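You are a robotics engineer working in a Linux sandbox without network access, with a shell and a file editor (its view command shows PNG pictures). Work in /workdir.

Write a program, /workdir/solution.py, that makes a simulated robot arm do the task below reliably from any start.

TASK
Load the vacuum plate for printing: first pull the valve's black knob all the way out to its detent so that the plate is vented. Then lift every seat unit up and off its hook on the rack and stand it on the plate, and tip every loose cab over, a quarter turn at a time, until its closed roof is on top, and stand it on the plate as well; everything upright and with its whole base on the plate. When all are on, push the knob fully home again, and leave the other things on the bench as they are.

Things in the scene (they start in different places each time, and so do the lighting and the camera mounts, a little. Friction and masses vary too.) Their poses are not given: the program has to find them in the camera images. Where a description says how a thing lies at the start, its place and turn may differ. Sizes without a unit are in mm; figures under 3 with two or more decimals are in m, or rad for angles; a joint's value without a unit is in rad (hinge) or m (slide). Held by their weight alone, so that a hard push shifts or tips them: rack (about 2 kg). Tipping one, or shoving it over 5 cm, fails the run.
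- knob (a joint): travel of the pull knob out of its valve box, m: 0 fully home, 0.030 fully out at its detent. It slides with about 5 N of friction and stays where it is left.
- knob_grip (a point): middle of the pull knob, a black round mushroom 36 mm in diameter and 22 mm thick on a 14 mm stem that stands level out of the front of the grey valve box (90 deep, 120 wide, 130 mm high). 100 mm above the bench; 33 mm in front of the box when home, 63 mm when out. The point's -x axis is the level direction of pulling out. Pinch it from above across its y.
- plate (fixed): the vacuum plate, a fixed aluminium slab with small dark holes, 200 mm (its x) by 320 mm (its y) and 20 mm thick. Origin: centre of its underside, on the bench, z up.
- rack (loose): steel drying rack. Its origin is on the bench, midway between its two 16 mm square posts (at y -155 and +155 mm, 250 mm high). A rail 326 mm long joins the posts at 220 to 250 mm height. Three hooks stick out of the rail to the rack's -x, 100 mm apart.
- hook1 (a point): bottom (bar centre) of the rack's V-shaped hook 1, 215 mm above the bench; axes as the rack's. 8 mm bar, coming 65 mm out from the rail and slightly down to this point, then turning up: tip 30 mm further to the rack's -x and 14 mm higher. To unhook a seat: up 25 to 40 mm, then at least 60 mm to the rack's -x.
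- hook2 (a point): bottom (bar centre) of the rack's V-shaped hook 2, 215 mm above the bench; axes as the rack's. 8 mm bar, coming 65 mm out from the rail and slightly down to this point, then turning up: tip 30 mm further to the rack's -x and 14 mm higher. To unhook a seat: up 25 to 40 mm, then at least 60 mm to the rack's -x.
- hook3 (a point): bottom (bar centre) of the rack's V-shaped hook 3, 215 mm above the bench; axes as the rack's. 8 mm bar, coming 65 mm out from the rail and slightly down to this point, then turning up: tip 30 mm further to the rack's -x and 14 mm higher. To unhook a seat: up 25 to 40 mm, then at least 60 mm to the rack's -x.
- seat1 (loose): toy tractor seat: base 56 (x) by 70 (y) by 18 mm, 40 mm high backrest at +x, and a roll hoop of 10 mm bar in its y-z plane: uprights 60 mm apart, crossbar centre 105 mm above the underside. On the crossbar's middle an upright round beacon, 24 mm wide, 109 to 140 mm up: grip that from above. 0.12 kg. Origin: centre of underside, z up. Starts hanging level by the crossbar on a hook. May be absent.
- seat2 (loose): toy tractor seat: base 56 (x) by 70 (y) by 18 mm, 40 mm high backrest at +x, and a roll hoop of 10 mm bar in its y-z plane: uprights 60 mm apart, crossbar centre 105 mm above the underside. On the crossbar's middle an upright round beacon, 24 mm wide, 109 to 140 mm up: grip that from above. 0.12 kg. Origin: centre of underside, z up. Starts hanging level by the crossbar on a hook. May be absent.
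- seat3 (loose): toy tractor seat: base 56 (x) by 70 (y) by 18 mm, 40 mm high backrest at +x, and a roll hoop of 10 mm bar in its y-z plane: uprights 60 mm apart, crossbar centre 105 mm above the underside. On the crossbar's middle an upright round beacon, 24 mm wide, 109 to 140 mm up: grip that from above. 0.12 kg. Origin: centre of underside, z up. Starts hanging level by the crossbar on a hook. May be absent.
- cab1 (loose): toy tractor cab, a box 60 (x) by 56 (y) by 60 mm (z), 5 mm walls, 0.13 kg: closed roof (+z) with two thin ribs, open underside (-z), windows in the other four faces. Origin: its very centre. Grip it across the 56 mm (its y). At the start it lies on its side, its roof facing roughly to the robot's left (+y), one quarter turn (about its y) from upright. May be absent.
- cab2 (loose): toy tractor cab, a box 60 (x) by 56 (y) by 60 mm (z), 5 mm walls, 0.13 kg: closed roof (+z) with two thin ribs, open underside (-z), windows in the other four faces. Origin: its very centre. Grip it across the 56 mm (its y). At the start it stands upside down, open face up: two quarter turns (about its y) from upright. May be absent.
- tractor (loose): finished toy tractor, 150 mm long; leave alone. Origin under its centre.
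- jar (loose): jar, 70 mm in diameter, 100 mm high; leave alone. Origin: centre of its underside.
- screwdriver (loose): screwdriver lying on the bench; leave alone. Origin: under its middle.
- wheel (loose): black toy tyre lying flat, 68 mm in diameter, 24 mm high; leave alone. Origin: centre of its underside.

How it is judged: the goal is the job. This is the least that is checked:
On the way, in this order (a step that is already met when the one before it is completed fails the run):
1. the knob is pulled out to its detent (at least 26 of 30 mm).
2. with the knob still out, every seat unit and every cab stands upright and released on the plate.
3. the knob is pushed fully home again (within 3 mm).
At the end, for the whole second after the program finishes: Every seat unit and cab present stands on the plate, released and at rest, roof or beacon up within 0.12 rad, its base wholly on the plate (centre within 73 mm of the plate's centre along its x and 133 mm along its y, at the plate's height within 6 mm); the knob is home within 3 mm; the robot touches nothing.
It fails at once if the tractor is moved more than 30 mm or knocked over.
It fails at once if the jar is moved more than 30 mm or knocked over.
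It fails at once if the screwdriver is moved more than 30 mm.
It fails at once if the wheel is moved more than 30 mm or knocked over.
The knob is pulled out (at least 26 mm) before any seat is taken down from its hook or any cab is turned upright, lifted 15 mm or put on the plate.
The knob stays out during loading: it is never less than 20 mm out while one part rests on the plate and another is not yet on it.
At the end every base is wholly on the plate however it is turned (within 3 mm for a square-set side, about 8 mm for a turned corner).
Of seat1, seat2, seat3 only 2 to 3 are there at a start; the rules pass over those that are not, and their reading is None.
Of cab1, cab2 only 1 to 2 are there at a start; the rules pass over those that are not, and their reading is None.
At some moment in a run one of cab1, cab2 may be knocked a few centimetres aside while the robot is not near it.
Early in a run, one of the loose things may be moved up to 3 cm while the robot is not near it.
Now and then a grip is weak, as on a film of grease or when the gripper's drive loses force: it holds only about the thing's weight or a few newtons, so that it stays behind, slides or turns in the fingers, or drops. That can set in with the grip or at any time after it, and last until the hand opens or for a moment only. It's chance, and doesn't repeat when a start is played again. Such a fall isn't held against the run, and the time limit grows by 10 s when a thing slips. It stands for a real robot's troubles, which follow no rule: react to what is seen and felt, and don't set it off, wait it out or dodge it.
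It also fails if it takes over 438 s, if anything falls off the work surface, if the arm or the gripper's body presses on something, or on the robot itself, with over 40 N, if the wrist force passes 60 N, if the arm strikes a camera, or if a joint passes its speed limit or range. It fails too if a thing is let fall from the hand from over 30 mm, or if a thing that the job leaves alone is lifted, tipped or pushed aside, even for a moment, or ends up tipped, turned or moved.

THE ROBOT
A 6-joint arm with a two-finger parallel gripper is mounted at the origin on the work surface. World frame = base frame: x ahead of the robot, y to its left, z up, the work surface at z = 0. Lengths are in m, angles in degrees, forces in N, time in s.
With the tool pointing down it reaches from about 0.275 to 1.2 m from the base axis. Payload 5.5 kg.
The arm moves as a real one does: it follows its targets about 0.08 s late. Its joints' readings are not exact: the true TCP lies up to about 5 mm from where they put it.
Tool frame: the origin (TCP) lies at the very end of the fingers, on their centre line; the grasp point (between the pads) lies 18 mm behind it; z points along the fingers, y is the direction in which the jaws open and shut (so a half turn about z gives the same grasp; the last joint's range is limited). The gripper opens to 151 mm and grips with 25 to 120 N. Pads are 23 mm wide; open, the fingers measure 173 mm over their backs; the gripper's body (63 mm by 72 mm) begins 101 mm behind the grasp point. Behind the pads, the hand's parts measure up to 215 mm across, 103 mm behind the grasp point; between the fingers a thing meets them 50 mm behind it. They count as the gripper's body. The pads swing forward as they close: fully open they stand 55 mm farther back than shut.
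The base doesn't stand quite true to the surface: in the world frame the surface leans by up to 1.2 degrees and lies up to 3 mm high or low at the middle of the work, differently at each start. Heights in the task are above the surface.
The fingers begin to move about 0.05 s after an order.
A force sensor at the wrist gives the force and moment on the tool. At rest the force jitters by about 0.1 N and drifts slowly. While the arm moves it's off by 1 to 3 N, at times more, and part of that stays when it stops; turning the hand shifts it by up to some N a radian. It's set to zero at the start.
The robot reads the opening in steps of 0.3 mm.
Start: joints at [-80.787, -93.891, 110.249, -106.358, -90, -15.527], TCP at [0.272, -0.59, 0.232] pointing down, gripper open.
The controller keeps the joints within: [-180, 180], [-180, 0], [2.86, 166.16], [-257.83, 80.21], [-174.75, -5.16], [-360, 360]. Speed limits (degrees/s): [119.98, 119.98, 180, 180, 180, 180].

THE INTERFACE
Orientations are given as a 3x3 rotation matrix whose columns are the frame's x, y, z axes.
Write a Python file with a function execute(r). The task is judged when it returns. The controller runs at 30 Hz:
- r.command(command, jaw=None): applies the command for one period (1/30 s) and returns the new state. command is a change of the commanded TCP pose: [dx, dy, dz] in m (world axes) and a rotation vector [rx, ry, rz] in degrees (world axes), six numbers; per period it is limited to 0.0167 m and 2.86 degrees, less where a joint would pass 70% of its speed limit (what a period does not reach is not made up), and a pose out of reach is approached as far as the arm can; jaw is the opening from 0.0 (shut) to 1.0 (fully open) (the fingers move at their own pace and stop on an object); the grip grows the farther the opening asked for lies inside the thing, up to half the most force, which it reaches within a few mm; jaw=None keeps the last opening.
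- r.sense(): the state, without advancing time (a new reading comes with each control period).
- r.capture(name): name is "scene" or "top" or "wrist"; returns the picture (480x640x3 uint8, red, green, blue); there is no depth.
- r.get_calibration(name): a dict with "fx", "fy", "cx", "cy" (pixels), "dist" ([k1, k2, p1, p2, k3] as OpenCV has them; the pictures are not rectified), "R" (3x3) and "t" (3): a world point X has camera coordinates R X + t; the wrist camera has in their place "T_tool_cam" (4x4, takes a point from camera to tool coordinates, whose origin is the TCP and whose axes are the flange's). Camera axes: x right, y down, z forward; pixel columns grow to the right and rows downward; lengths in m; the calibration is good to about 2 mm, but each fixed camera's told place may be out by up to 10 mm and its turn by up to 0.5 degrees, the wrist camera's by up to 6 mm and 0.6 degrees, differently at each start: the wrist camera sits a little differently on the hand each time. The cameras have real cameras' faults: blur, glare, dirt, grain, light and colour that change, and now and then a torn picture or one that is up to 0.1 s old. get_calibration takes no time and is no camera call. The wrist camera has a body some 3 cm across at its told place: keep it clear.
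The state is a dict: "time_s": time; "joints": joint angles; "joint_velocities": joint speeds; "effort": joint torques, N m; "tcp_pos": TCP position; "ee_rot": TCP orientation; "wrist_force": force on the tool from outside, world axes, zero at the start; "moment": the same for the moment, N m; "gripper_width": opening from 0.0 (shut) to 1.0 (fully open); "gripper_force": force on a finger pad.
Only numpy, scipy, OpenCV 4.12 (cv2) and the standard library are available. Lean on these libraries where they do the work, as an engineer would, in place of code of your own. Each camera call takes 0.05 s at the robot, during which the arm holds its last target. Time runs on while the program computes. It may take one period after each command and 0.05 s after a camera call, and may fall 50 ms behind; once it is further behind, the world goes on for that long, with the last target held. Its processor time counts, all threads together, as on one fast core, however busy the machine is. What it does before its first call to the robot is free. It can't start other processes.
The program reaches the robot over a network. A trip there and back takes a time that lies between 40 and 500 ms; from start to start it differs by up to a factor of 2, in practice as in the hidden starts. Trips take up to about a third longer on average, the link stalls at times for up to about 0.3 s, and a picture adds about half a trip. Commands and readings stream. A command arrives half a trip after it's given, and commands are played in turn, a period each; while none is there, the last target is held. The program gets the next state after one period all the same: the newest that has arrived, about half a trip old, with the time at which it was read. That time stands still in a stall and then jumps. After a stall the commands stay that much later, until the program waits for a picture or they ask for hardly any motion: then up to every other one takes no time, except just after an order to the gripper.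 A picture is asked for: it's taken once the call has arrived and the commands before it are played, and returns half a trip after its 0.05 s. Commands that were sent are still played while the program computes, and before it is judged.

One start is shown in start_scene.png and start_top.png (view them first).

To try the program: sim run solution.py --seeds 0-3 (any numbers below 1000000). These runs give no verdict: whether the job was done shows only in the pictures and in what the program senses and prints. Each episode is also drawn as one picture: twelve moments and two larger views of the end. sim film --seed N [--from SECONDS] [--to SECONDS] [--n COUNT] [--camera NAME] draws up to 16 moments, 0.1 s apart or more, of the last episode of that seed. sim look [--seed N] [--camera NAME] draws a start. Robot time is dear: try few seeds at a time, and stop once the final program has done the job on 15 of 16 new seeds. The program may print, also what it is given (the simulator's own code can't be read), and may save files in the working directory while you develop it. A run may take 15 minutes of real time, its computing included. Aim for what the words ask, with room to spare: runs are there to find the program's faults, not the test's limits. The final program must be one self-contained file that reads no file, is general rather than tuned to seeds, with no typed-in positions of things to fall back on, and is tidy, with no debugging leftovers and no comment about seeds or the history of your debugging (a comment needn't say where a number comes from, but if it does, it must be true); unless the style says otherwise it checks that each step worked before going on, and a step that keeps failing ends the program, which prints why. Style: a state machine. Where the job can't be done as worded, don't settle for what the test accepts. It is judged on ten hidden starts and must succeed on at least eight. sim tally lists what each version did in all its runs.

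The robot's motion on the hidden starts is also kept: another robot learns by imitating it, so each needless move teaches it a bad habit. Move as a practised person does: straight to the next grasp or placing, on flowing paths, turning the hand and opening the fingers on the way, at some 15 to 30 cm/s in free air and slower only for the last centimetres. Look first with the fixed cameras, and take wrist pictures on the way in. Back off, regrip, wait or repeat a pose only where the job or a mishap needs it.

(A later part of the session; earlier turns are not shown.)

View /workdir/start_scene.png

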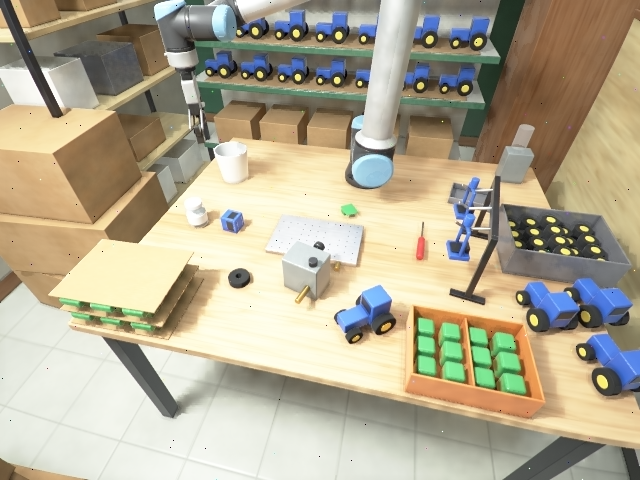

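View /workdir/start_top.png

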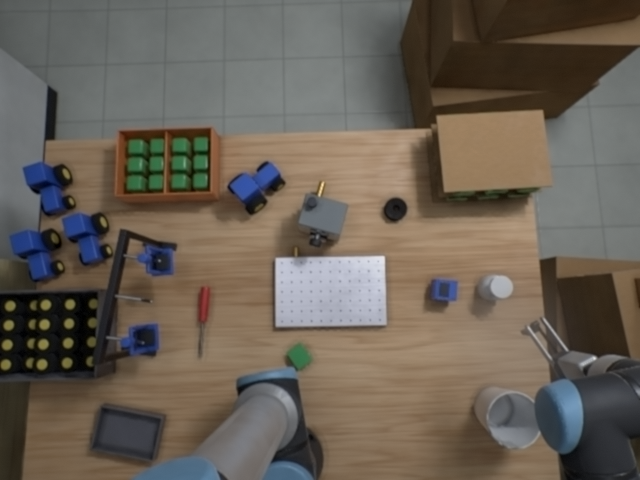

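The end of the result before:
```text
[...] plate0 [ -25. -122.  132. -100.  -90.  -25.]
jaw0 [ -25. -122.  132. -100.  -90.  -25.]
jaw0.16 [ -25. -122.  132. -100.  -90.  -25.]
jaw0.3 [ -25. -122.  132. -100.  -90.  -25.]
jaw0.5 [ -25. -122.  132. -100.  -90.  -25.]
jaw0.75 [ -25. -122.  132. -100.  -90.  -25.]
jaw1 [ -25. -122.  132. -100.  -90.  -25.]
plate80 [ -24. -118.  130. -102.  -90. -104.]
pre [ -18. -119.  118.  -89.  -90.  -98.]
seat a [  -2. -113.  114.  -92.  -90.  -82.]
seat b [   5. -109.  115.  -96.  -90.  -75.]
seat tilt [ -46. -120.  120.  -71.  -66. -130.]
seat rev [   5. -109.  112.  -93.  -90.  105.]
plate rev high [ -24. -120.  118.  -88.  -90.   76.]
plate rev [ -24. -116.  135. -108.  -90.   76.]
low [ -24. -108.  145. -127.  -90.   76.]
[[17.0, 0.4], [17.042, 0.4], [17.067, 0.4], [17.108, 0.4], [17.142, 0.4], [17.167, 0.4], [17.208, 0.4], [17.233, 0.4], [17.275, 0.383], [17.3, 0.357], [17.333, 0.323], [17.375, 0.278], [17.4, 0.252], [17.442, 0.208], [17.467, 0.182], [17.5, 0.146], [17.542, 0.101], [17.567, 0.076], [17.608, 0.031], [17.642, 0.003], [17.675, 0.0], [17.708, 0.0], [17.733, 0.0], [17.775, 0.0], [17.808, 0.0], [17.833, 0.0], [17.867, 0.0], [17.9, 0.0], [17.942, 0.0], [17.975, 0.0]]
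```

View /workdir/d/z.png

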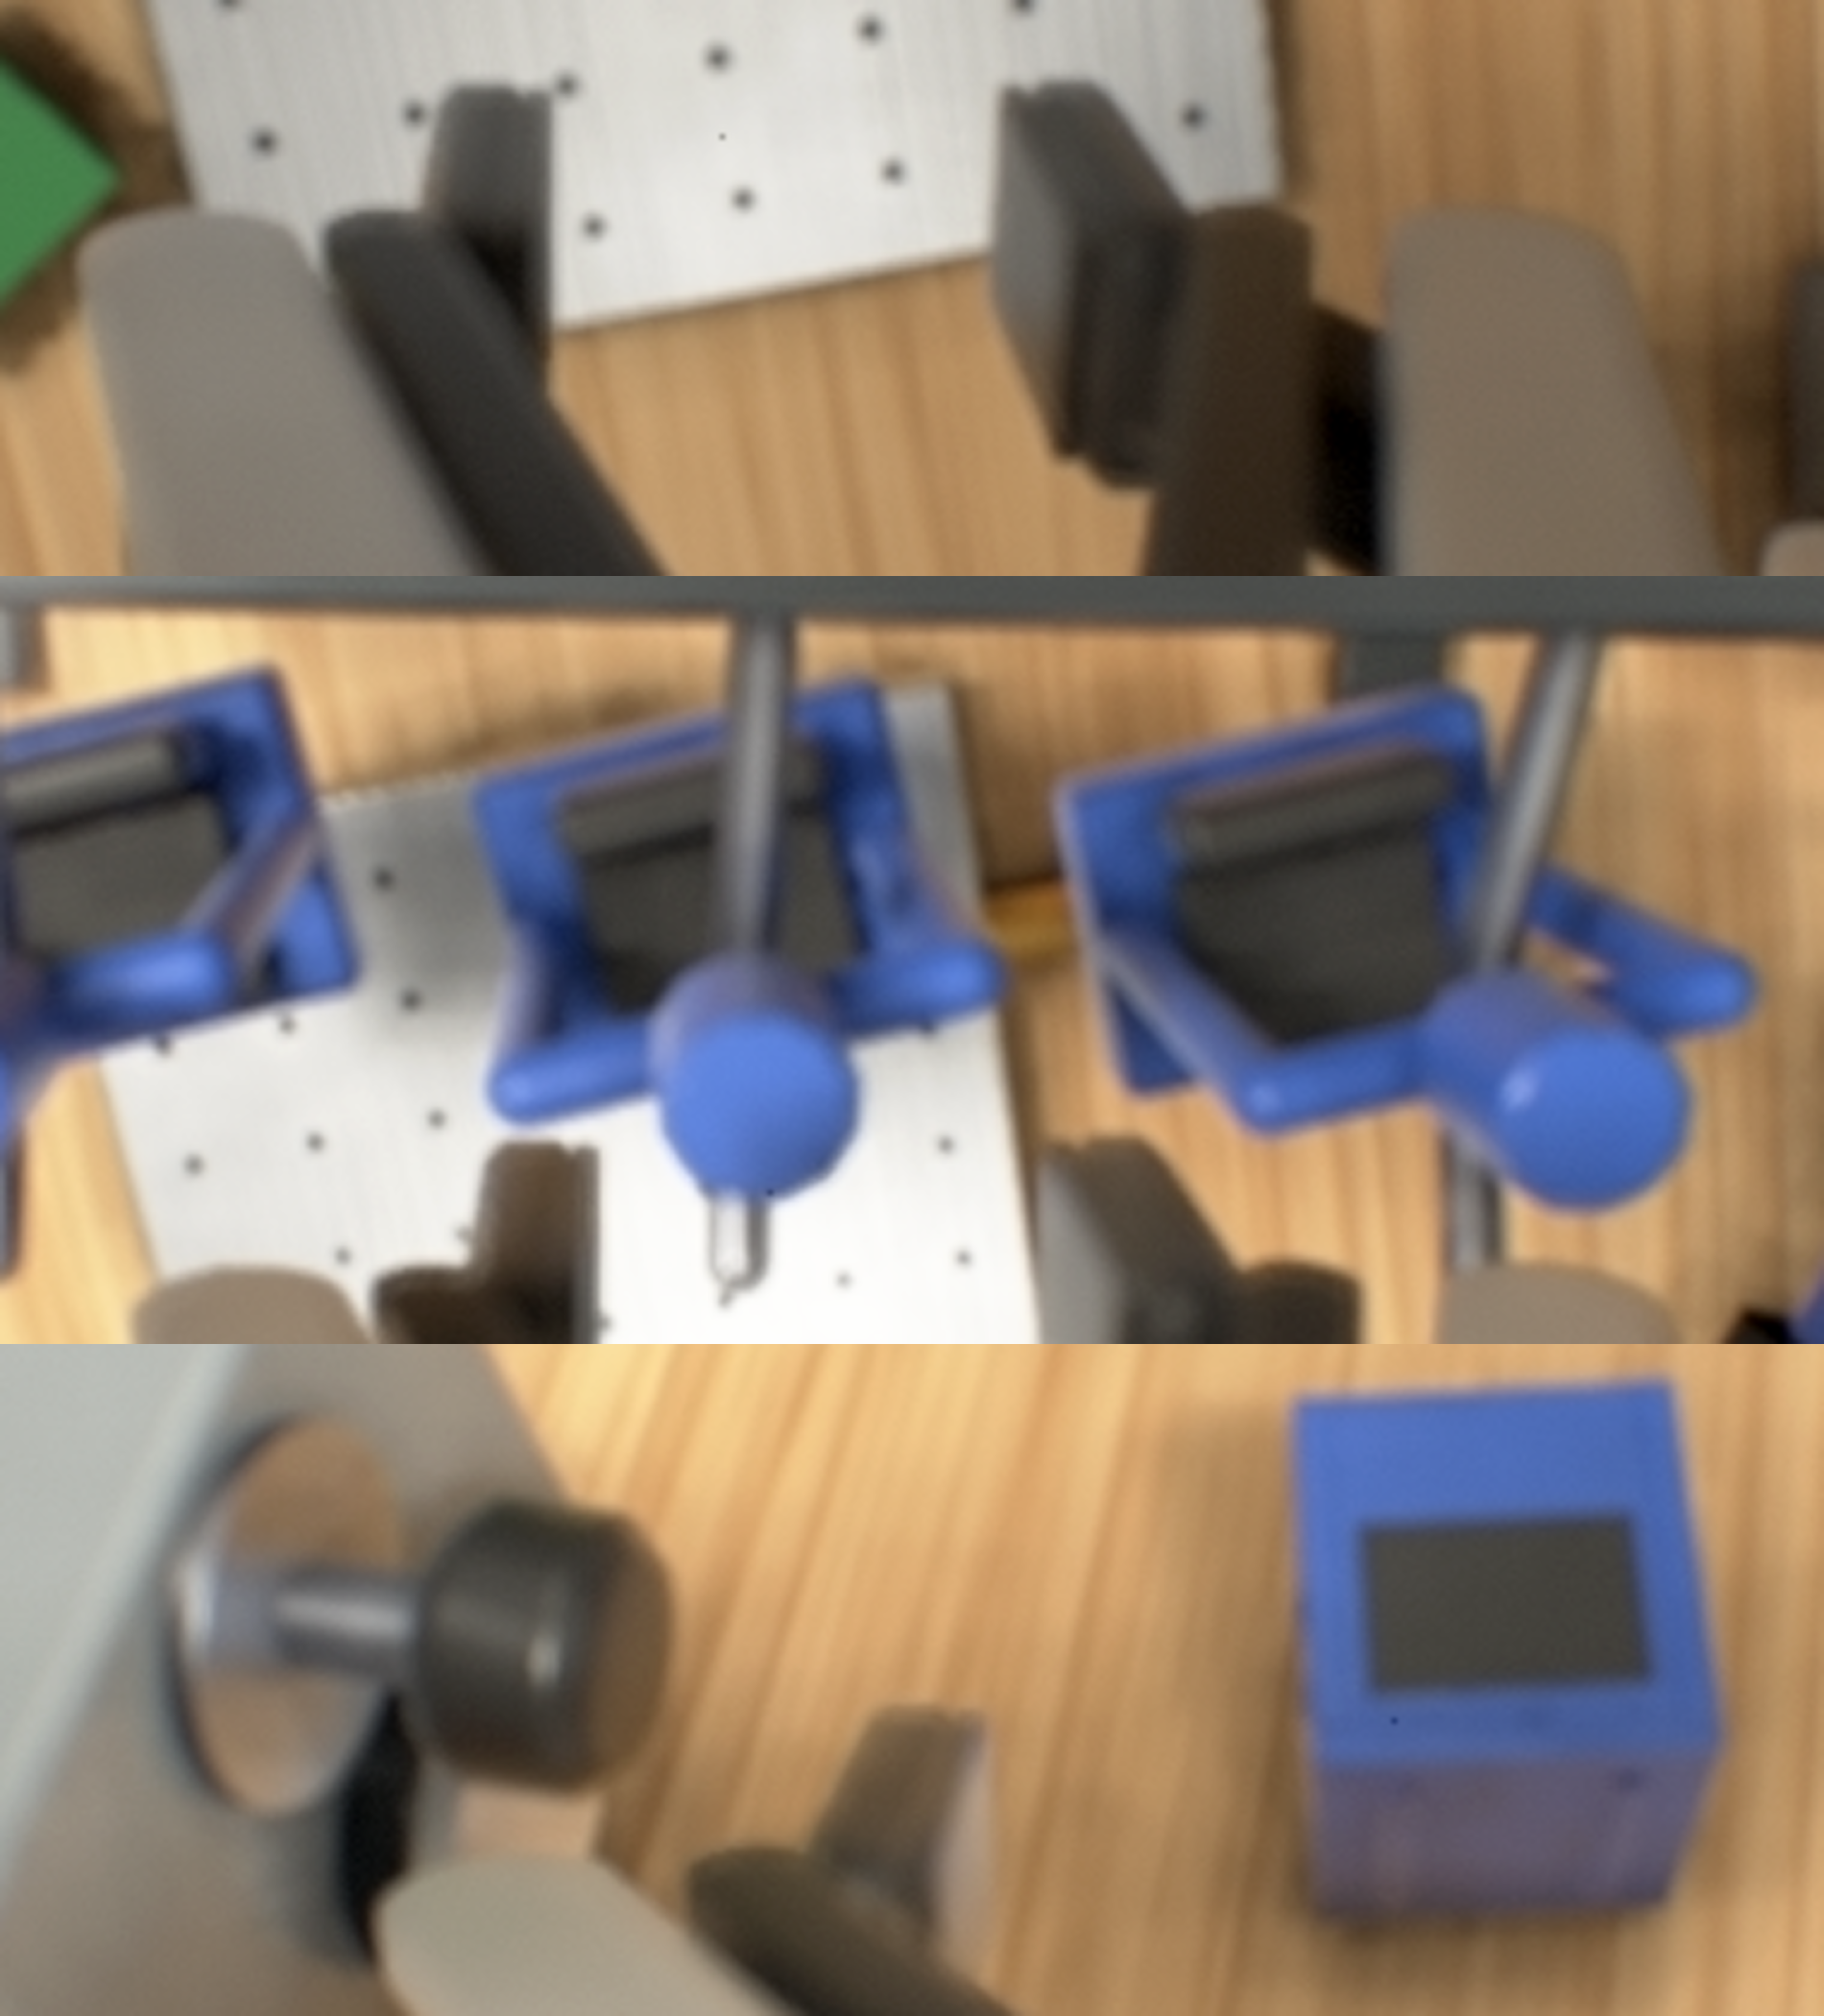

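```bash
cd /workdir; cat > c.py <<'E'
import pickle,cv2,numpy as np
from scipy.optimize import least_squares
from scipy.spatial.transform import Rotation as Ro
from scipy.spatial import cKDTree
cal,pics,log=pickle.load(open('d/ex.pkl','rb'))
c=cal['wrist'];K=np.array([[c['fx'],0,c['cx']],[0,c['fy'],c['cy']],[0,0,1]])
def T6(v):
    T=np.eye(4);T[:3,:3]=Ro.from_rotvec(v[3:]).as_matrix();T[:3,3]=v[:3];return T
def tool(s):
    T=np.eye(4);T[:3,:3]=s['ee_rot'];T[:3,3]=s['tcp_pos'];return T
def proj(Tc,X):
    Y=(X-Tc[:3,3])@Tc[:3,:3];return (Y@K.T)[:,:2]/Y[:,2:]
def holes(im):
    g=cv2.GaussianBlur(im.astype(np.float32).mean(2),(0,0),1.);bg=cv2.morphologyEx(g,cv2.MORPH_CLOSE,np.ones((11,11)))
    d=(bg-g)/(bg+8);m=(d==cv2.dilate(d,np.ones((7,7))))&(d>.12);o=[]
    for y,x in zip(*np.nonzero(m)):
        if 5<x<634 and 5<y<474:
            w=np.clip(d[y-4:y+5,x-4:x+5]-.5*d[y,x],0,None)
            if w[0].sum()+w[-1].sum()+w[:,0].sum()+w[:,-1].sum()>0: continue
            yy,xx=np.mgrid[-4:5,-4:5];o.append((x+(w*xx).sum()/w.sum(),y+(w*yy).sum()/w.sum()))
    return np.array(o)
V=[(n,tool(s),holes(im)) for n,cm,im,s in pics if n in('a','mid','knob0','knob0b','knobtilt','plate0','jaw0','plate80','pre','seat a','seat tilt','seat rev','plate rev high','plate rev','low')]
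G=np.array([(i,j) for i in range(-3,4) for j in range(-5,6)],float)
def grid(p): return np.c_[G*p[12:14],np.full(len(G),.02)]@T6(p[6:12])[:3,:3].T+p[6:9]
p=np.r_[np.zeros(6),.43,.07,0,0,0,0,.028,.028]
Tc=V[5][1]@c['T_tool_cam'];d=np.c_[np.array([[75,43],[437,42],[106,249]]),np.ones(3)]@np.linalg.inv(K).T@Tc[:3,:3].T;X=Tc[:3,3]+d*((.02-Tc[2,3])/d[:,2:]);print(X)
p[6:8]=(X[1]+X[2])[:2]/2;p[11]=np.arctan2(*(X[0]-X[2])[1::-1])
for gate,use in((10,V[5:7]),(9,V),(7,V),(4,V),(3,V)):
    M=[]
    for n,T,h in use:
        dd,i=cKDTree(proj(T@T6(p[:6])@c['T_tool_cam'],grid(p))).query(h);M.append((T,i[dd<gate],h[dd<gate]))
    f=lambda p:np.concatenate([(proj(T@T6(p[:6])@c['T_tool_cam'],grid(p)[i])-h).ravel() for T,i,h in M]+[p[:6]/.005,p[8:11]/.01])
    r=least_squares(f,p,loss='soft_l1',f_scale=.5);p=r.x;print([len(m[1]) for m in M],np.median(abs(r.fun)),(p*1000).round(2))
for (T,i,h),v in zip(M,V):print(v[0],(proj(T@T6(p[:6])@c['T_tool_cam'],grid(p)[i])-h).mean(0).round(2))
print('plate z at touch',(T6(p[6:12])@np.r_[.4258-p[6],.0045-p[7],.02,1]))
TC=T6(p[:6])@c['T_tool_cam'];print(TC-c['T_tool_cam']);TP=T6(p[6:12])
pickle.dump((TC,TP),open('d/cal10.pkl','wb'))
E
python3 c.py
```

```text
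[[ 0.50136558  0.21727626  0.02      ]
 [ 0.50197075 -0.06111763  0.02      ]
 [ 0.33317538  0.21645741  0.02      ]]
[73, 72] 0.06768309761190494 [  0.     0.     0.    -1.25   1.39  -0.   417.8   77.28   0.    10.2
  19.38   8.96  27.85  27.85]
[29, 36, 47, 36, 36, 73, 72, 25, 66, 49, 43, 0, 42, 0, 0] 0.21532864447694777 [  2.94   3.59  -7.37  -4.75   4.19   6.13 421.92  72.7    7.98   7.86
  16.2    3.2   27.81  27.82]
[29, 36, 47, 36, 36, 73, 72, 53, 66, 49, 43, 27, 41, 36, 18] 0.26302603154897497 [  3.7    3.56  -7.    -5.61   0.5    6.98 422.22  72.51   8.48   9.36
  18.09   1.84  27.74  27.73]
[29, 36, 47, 36, 36, 73, 72, 53, 66, 49, 43, 27, 41, 36, 18] 0.26302603154897497 [  3.7    3.56  -7.    -5.61   0.5    6.98 422.22  72.51   8.48   9.36
  18.09   1.84  27.74  27.73]
[29, 36, 47, 36, 36, 73, 72, 53, 66, 49, 43, 27, 41, 36, 18] 0.26302603154897497 [  3.7    3.56  -7.    -5.61   0.5    6.98 422.22  72.51   8.48   9.36
  18.09   1.84  27.74  27.73]
a [ 0.09 -0.8 ]
mid [ 0.19 -0.03]
knob0 [-0.29  0.42]
knob0b [-0.33  0.9 ]
knobtilt [ 0.62 -0.45]
plate0 [-0.09 -0.13]
jaw0 [-0.01 -0.11]
plate80 [-0.09  0.3 ]
pre [ 0.08 -0.21]
seat a [-0.74 -0.48]
seat tilt [0.66 0.53]
seat rev [0.86 0.4 ]
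plate rev high [-0.36  0.42]
plate rev [ 0.06 -0.07]
low [ 0.36 -0.31]
plate z at touch [0.42628062 0.00432311 0.02777214 1.        ]
[[-6.97984986e-03 -1.20190981e-04  4.66030723e-04  3.73968355e-03]
 [-4.17114478e-05 -8.35329174e-03  3.21911816e-03  2.88192604e-03]
 [-5.60517950e-03  5.00156872e-04  1.44483969e-04 -6.92018322e-03]
 [ 0.00000000e+00  0.00000000e+00  0.00000000e+00  0.00000000e+00]]
```

```bash
cd /workdir; cat >> c.py <<'E'
def fk(q):
    d=[.181,0,0,.174,.12,.39976];a=[0,-.613,-.571,0,0,0];al=np.radians([90,0,0,90,-90,0])
    T=T6([0,0,0,0,0,np.pi])
    for i in range(6):
        c,s=np.cos(q[i]),np.sin(q[i]);ca,sa=np.cos(al[i]),np.sin(al[i])
        T=T@np.array([[c,-s*ca,s*sa,a[i]*c],[s,c*ca,-c*sa,a[i]*s],[0,sa,ca,d[i]],[0,0,0,1]])
    return T@T6([0,0,0,0,0,-np.pi/2])
Q={n:np.radians(s['joints']) for n,cm,im,s in pics}
K0=K.copy();p0=p
for name,sq,sf,sk in(('joint',.003,1e-6,1e-6),('focal',1e-6,.02,1e-6),('both',.003,.02,1e-6),('all',.003,.02,.05)):
    def f(p):
        global K
        K=K0.copy();K[0,0]*=1+p[20];K[1,1]*=1+p[20];K[:2,2]+=p[21:23]*100
        o=[]
        for (T,i,h),v in zip(M,V):
            u=proj(fk(Q[v[0]]+p[14:20])@T6(p[:6])@c['T_tool_cam'],grid(p)[i]);e=(u-K[:2,2])/487
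            o.append((u+e*487*p[23]*(e**2).sum(1,keepdims=True)-h).ravel())
        return np.concatenate(o+[p[:6]/.02,p[8:11]/.03,p[14:20]/sq/5,p[20:21]/sf,p[21:24]/sk])
    r=least_squares(f,np.r_[p0,np.zeros(10)],loss='soft_l1',f_scale=.3,x_scale='jac');p=r.x
    print(name,np.median(abs(r.fun)),r.cost,(p*1000).round(2))
    Tt=fk(np.radians([l[2] for l in log][-1]['joints']));Tt2=fk(np.radians([l[2] for l in log][-1]['joints'])+p[14:20])
    print(' plate z at touch',(T6(p[6:12])@np.r_[.4258-p[6],.0045-p[7],.02,1])[2]-(Tt2-Tt)[2,3],(Tt2-Tt)[:3,3], (T6(p[:6])@c['T_tool_cam']-c['T_tool_cam'])[:3,3])
    if name=='both': pickle.dump(p,open('d/p10.pkl','wb'))
E
python3 c.py | tail -16
```

```text
 plate z at touch 0.022660219467907337 [0.00370721 0.00012685 0.00275727] [ 0.00461794  0.00222572 -0.00489589]
focal 0.22973599110964926 71.21225506174412 [ 4.590e+00  3.650e+00 -9.560e+00 -5.050e+00  1.600e-01  7.240e+00
  4.222e+02  7.251e+01  8.410e+00  9.200e+00  1.801e+01  1.640e+00
  2.775e+01  2.774e+01  0.000e+00 -0.000e+00 -0.000e+00 -0.000e+00
  0.000e+00  0.000e+00  6.620e+00  0.000e+00 -0.000e+00  0.000e+00]
 plate z at touch 0.02771376202742116 [1.56666874e-07 1.49302742e-07 6.80032341e-08] [ 0.00470997  0.00312131 -0.00946917]
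both 0.07226234545098009 10.107594700389352 [ 4.5500e+00  3.1900e+00 -5.4600e+00 -6.0000e+00 -1.8000e-01  4.7900e+00
  4.2629e+02  7.3930e+01  5.9900e+00  6.8300e+00  1.3940e+01  1.9800e+00
  2.8000e+01  2.8000e+01  0.0000e+00 -1.5600e+00 -3.2300e+00 -1.5400e+00
  3.9700e+00  2.3800e+00  8.4000e-01  0.0000e+00 -0.0000e+00  0.0000e+00]
 plate z at touch 0.022829682574269552 [0.00359478 0.00016883 0.00268492] [ 0.0046917   0.00224741 -0.00532286]
all 0.06757791470169217 9.48549525988847 [ 4.8500e+00  3.2000e+00 -5.0200e+00 -5.8900e+00  9.7000e-01  4.9100e+00
  4.2645e+02  7.3940e+01  5.6800e+00  6.7400e+00  1.3550e+01  1.8900e+00
  2.8010e+01  2.8020e+01  0.0000e+00 -9.1000e-01 -3.5200e+00 -1.6300e+00
  4.0500e+00  2.4300e+00  1.5000e-01 -1.0000e-01 -7.0400e+00  5.1000e-01]
 plate z at touch 0.02261290693005994 [0.0037421  0.00013717 0.00260721] [ 0.0047375   0.00228955 -0.00497527]
```

```bash
cd /workdir; cat > g.py <<'E'
import io,contextlib
with contextlib.redirect_stdout(io.StringIO()): exec(open('c.py').read())
K=K0;p=pickle.load(open('d/p10.pkl','rb'));TC=T6(p[:6])@c['T_tool_cam'];TP=T6(p[6:12])
P={n:(im,s) for n,cm,im,s in pics}
def cam(n): return np.linalg.inv(TP)@fk(Q[n]+p[14:20])@TC
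def ortho(im,Tc,o,ex,ey,w,h,res=.00025,grid=.01):
    xs=np.arange(-w/2,w/2,res);ys=np.arange(-h/2,h/2,res)
    X=np.array(o)+xs[None,:,None]*np.array(ex)+ys[:,None,None]*np.array(ey)
    u=proj(Tc,X.reshape(-1,3)).reshape(len(ys),len(xs),2).astype(np.float32)
    im=(255*(im/np.percentile(im,90)).clip(0,1)**.7).astype(np.uint8)
    out=cv2.remap(im[:,:,::-1],u,None,cv2.INTER_CUBIC).copy()
    for a in np.arange(-30,30):
        for b in np.arange(-30,30):
            cv2.circle(out,(int((a*grid+w/2)/res),int((b*grid+h/2)/res)),3 if a==b==0 else 1,(0,255,0) if a*b else (0,0,255),-1)
    return out
if __name__=='__main__':
  rows=[ortho(P[n][0],TC,[.0115,0,-.05],[0,1,0],[0,0,-1],.23,.12) for n in('jaw0','jaw0.16','jaw0.3','jaw0.5','jaw0.75','jaw1')]
  cv2.imwrite('d/z.png',np.hstack([np.vstack(rows[:3]),np.vstack(rows[3:])]))
  def bp(n,uv,z):
    T=cam(n);d=T[:3,:3]@np.linalg.inv(K)@np.r_[uv,1];return T[:3,3]+d*(z-T[2,3])/d[2]
  c1=bp('cab1',(359,215),.06);c2=bp('cab2',(360,218),.06);b=bp('knob0b',(357,105),.13);se=bp('seat b',(348,229),.259);print(c1,c2,b,se)
  O=lambda n,o,w=.12,h=.12,**k:ortho(P[n][0],cam(n),o,[0,-1,0],[-1,0,0],w,h,**k)
  r1=np.hstack([O('cab1',c1),O('cab2',c2),O('seat b',[*se[:2],.137]),O('seat rev',[*se[:2],.137])])
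  r2=np.hstack([O('knob0b',b,.24,.24),O('knob0b',[*b[:2],.1],.24,.24)])
  r3=np.hstack([O('seat b',[*se[:2],.25],.48,.24,res=.0005),O('seat b',[se[0],se[1]+.06,.01],.48,.24,res=.0005)])
  cv2.imwrite('d/z2.png',np.vstack([r1,r2,r3]))
E
python3 g.py
```

View /workdir/d/z.png

View /workdir/d/z2.png

```text
[ 0.05380133 -0.31336061  0.06      ] [-0.10171488 -0.43193026  0.06      ] [ 0.24792142 -0.26009674  0.13      ] [0.04010847 0.15072144 0.259     ]
```

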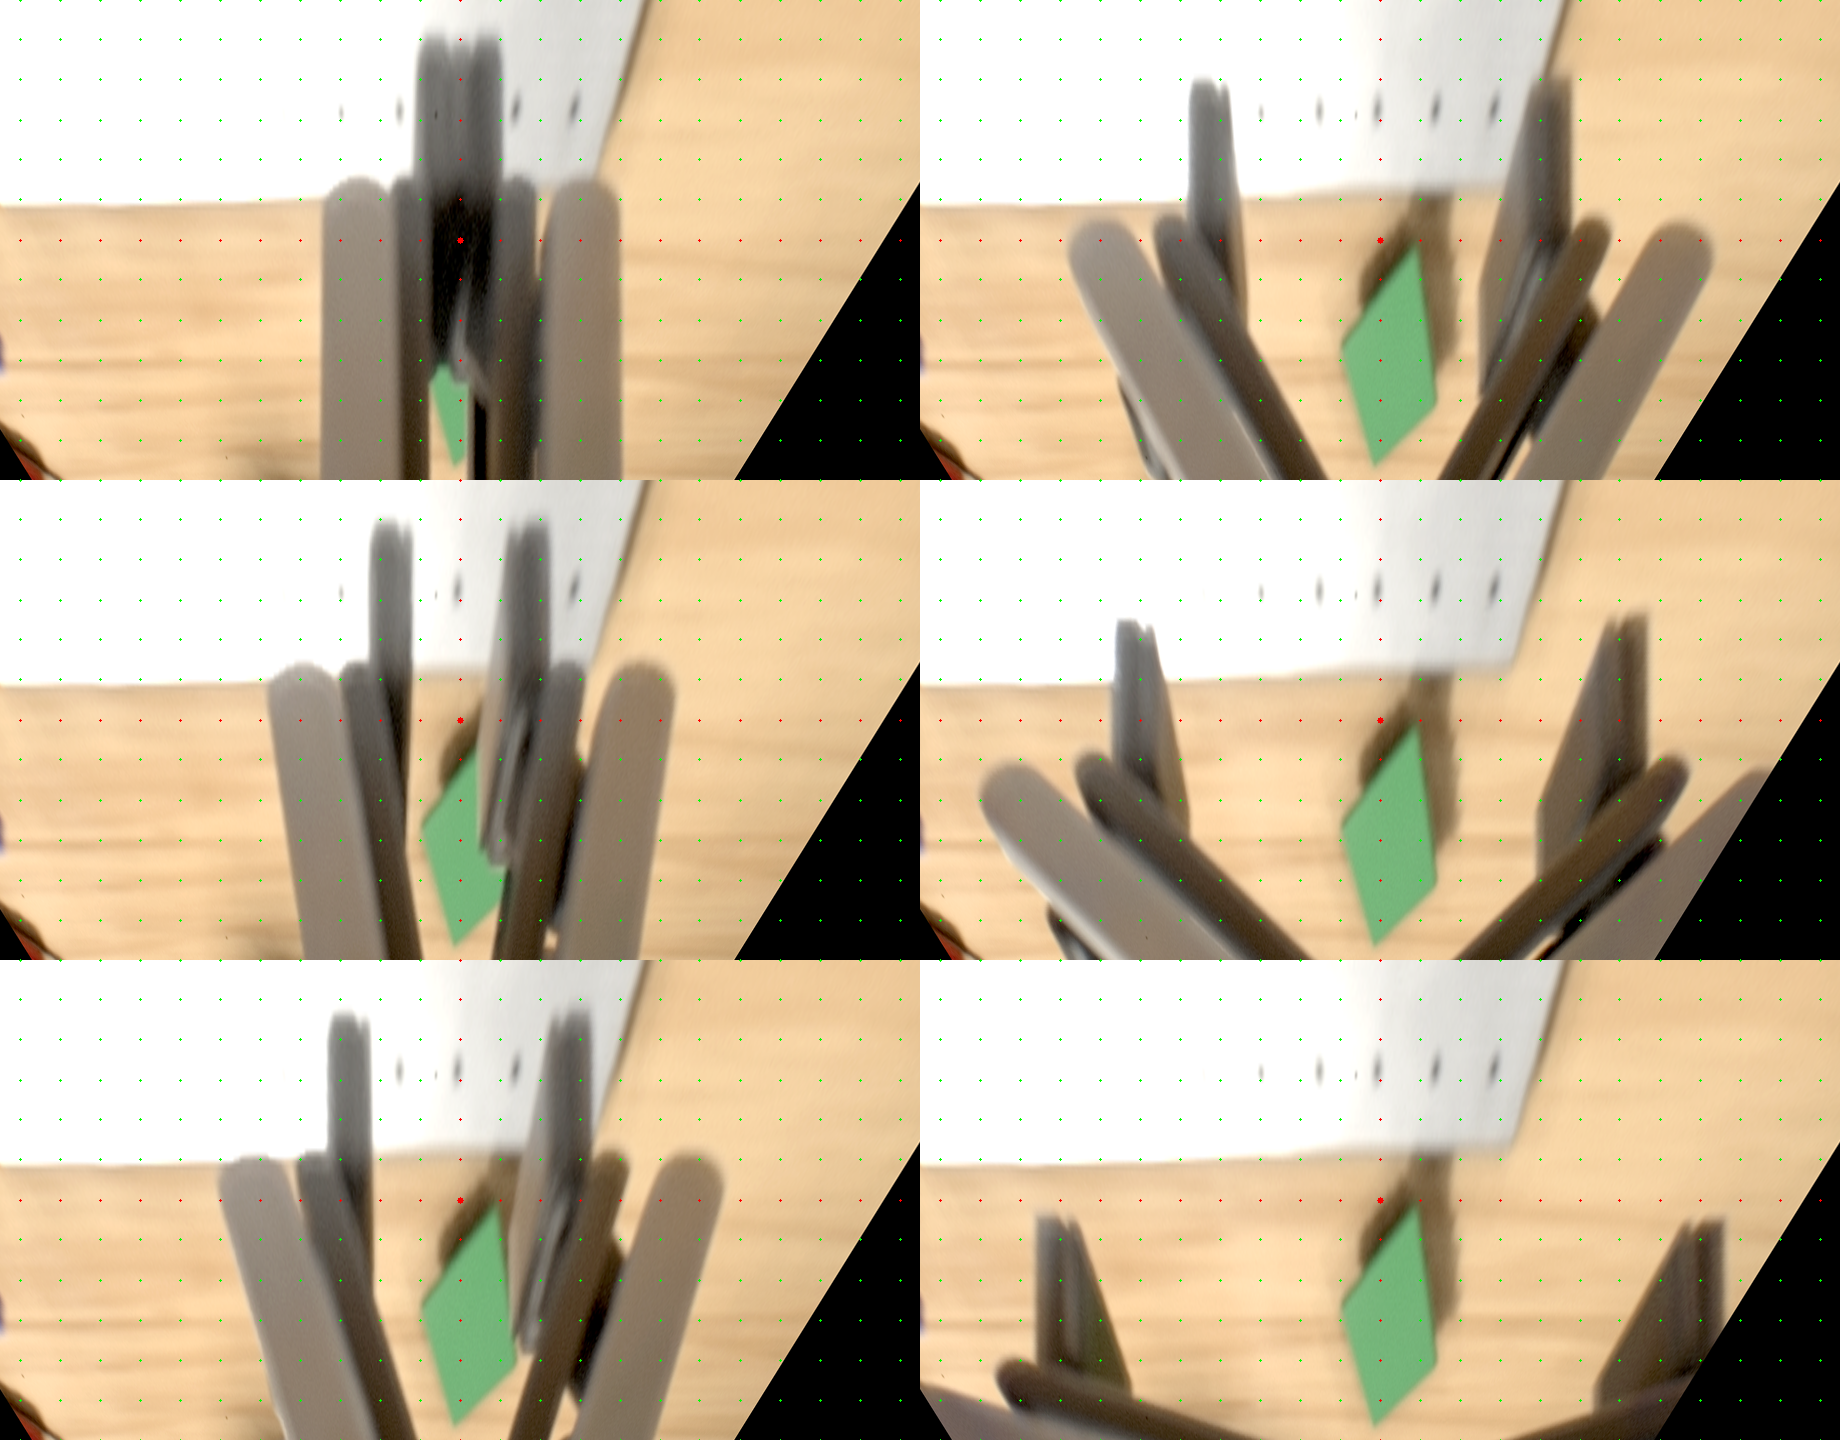

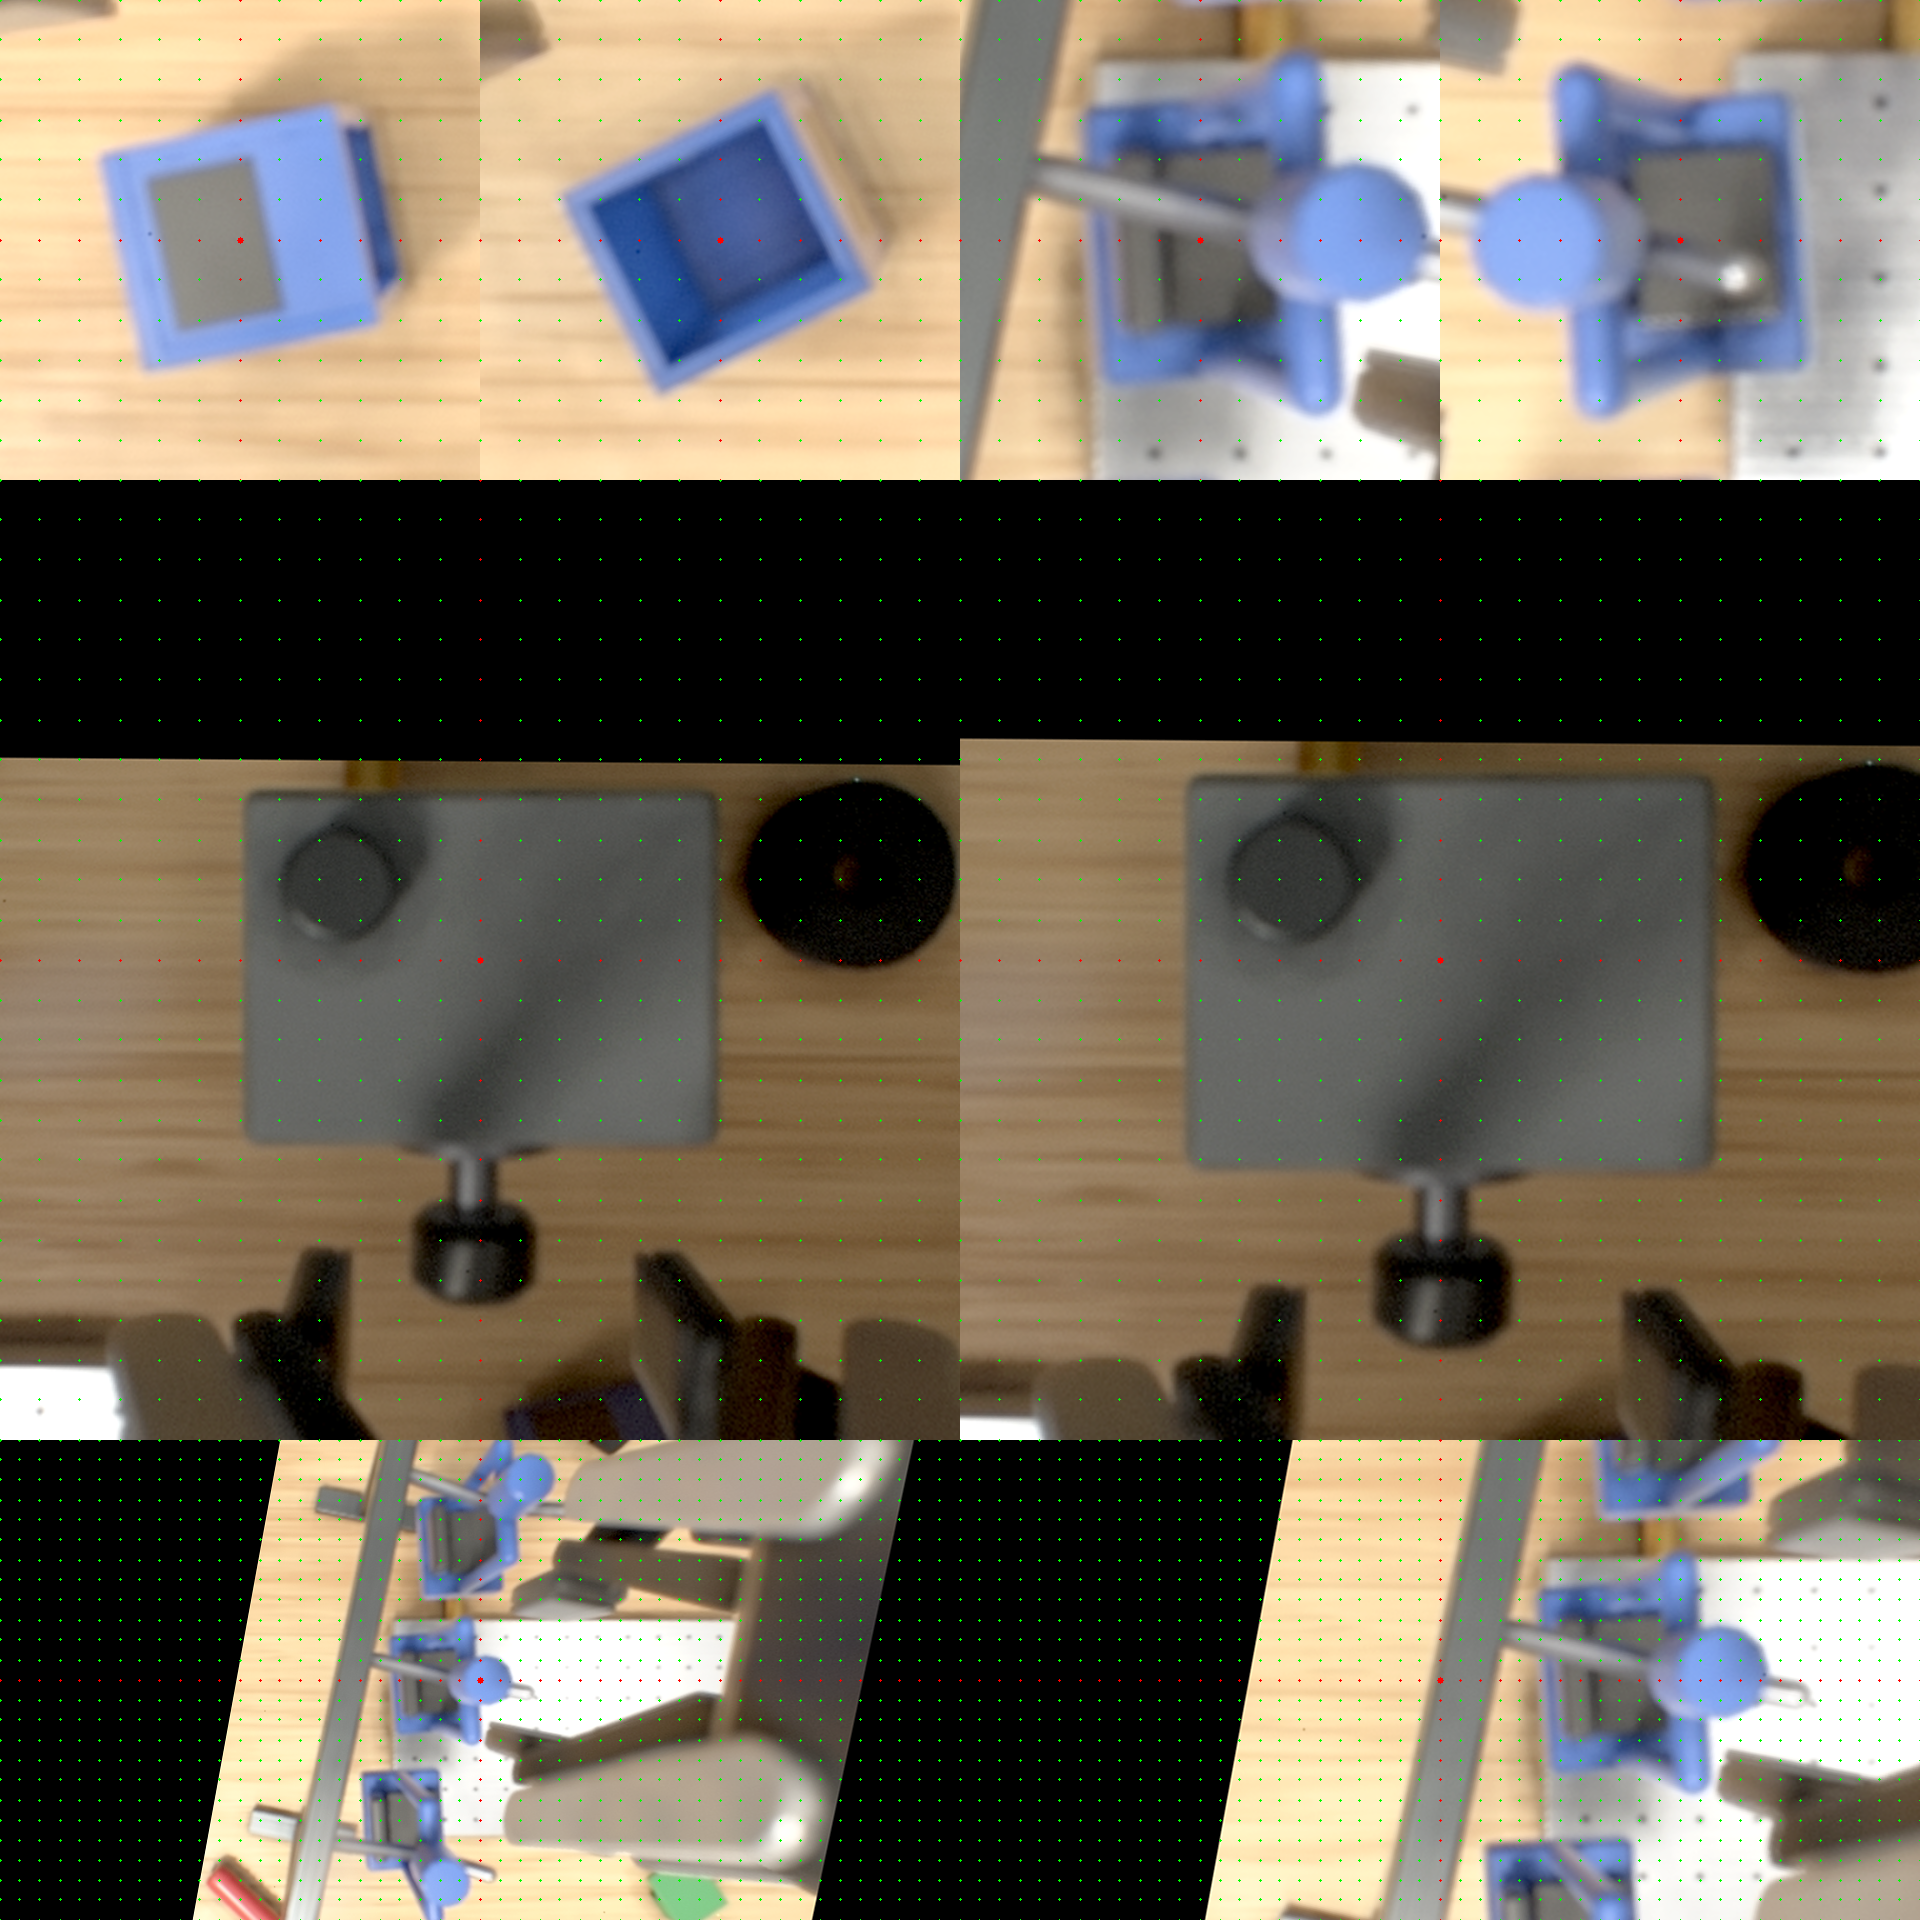

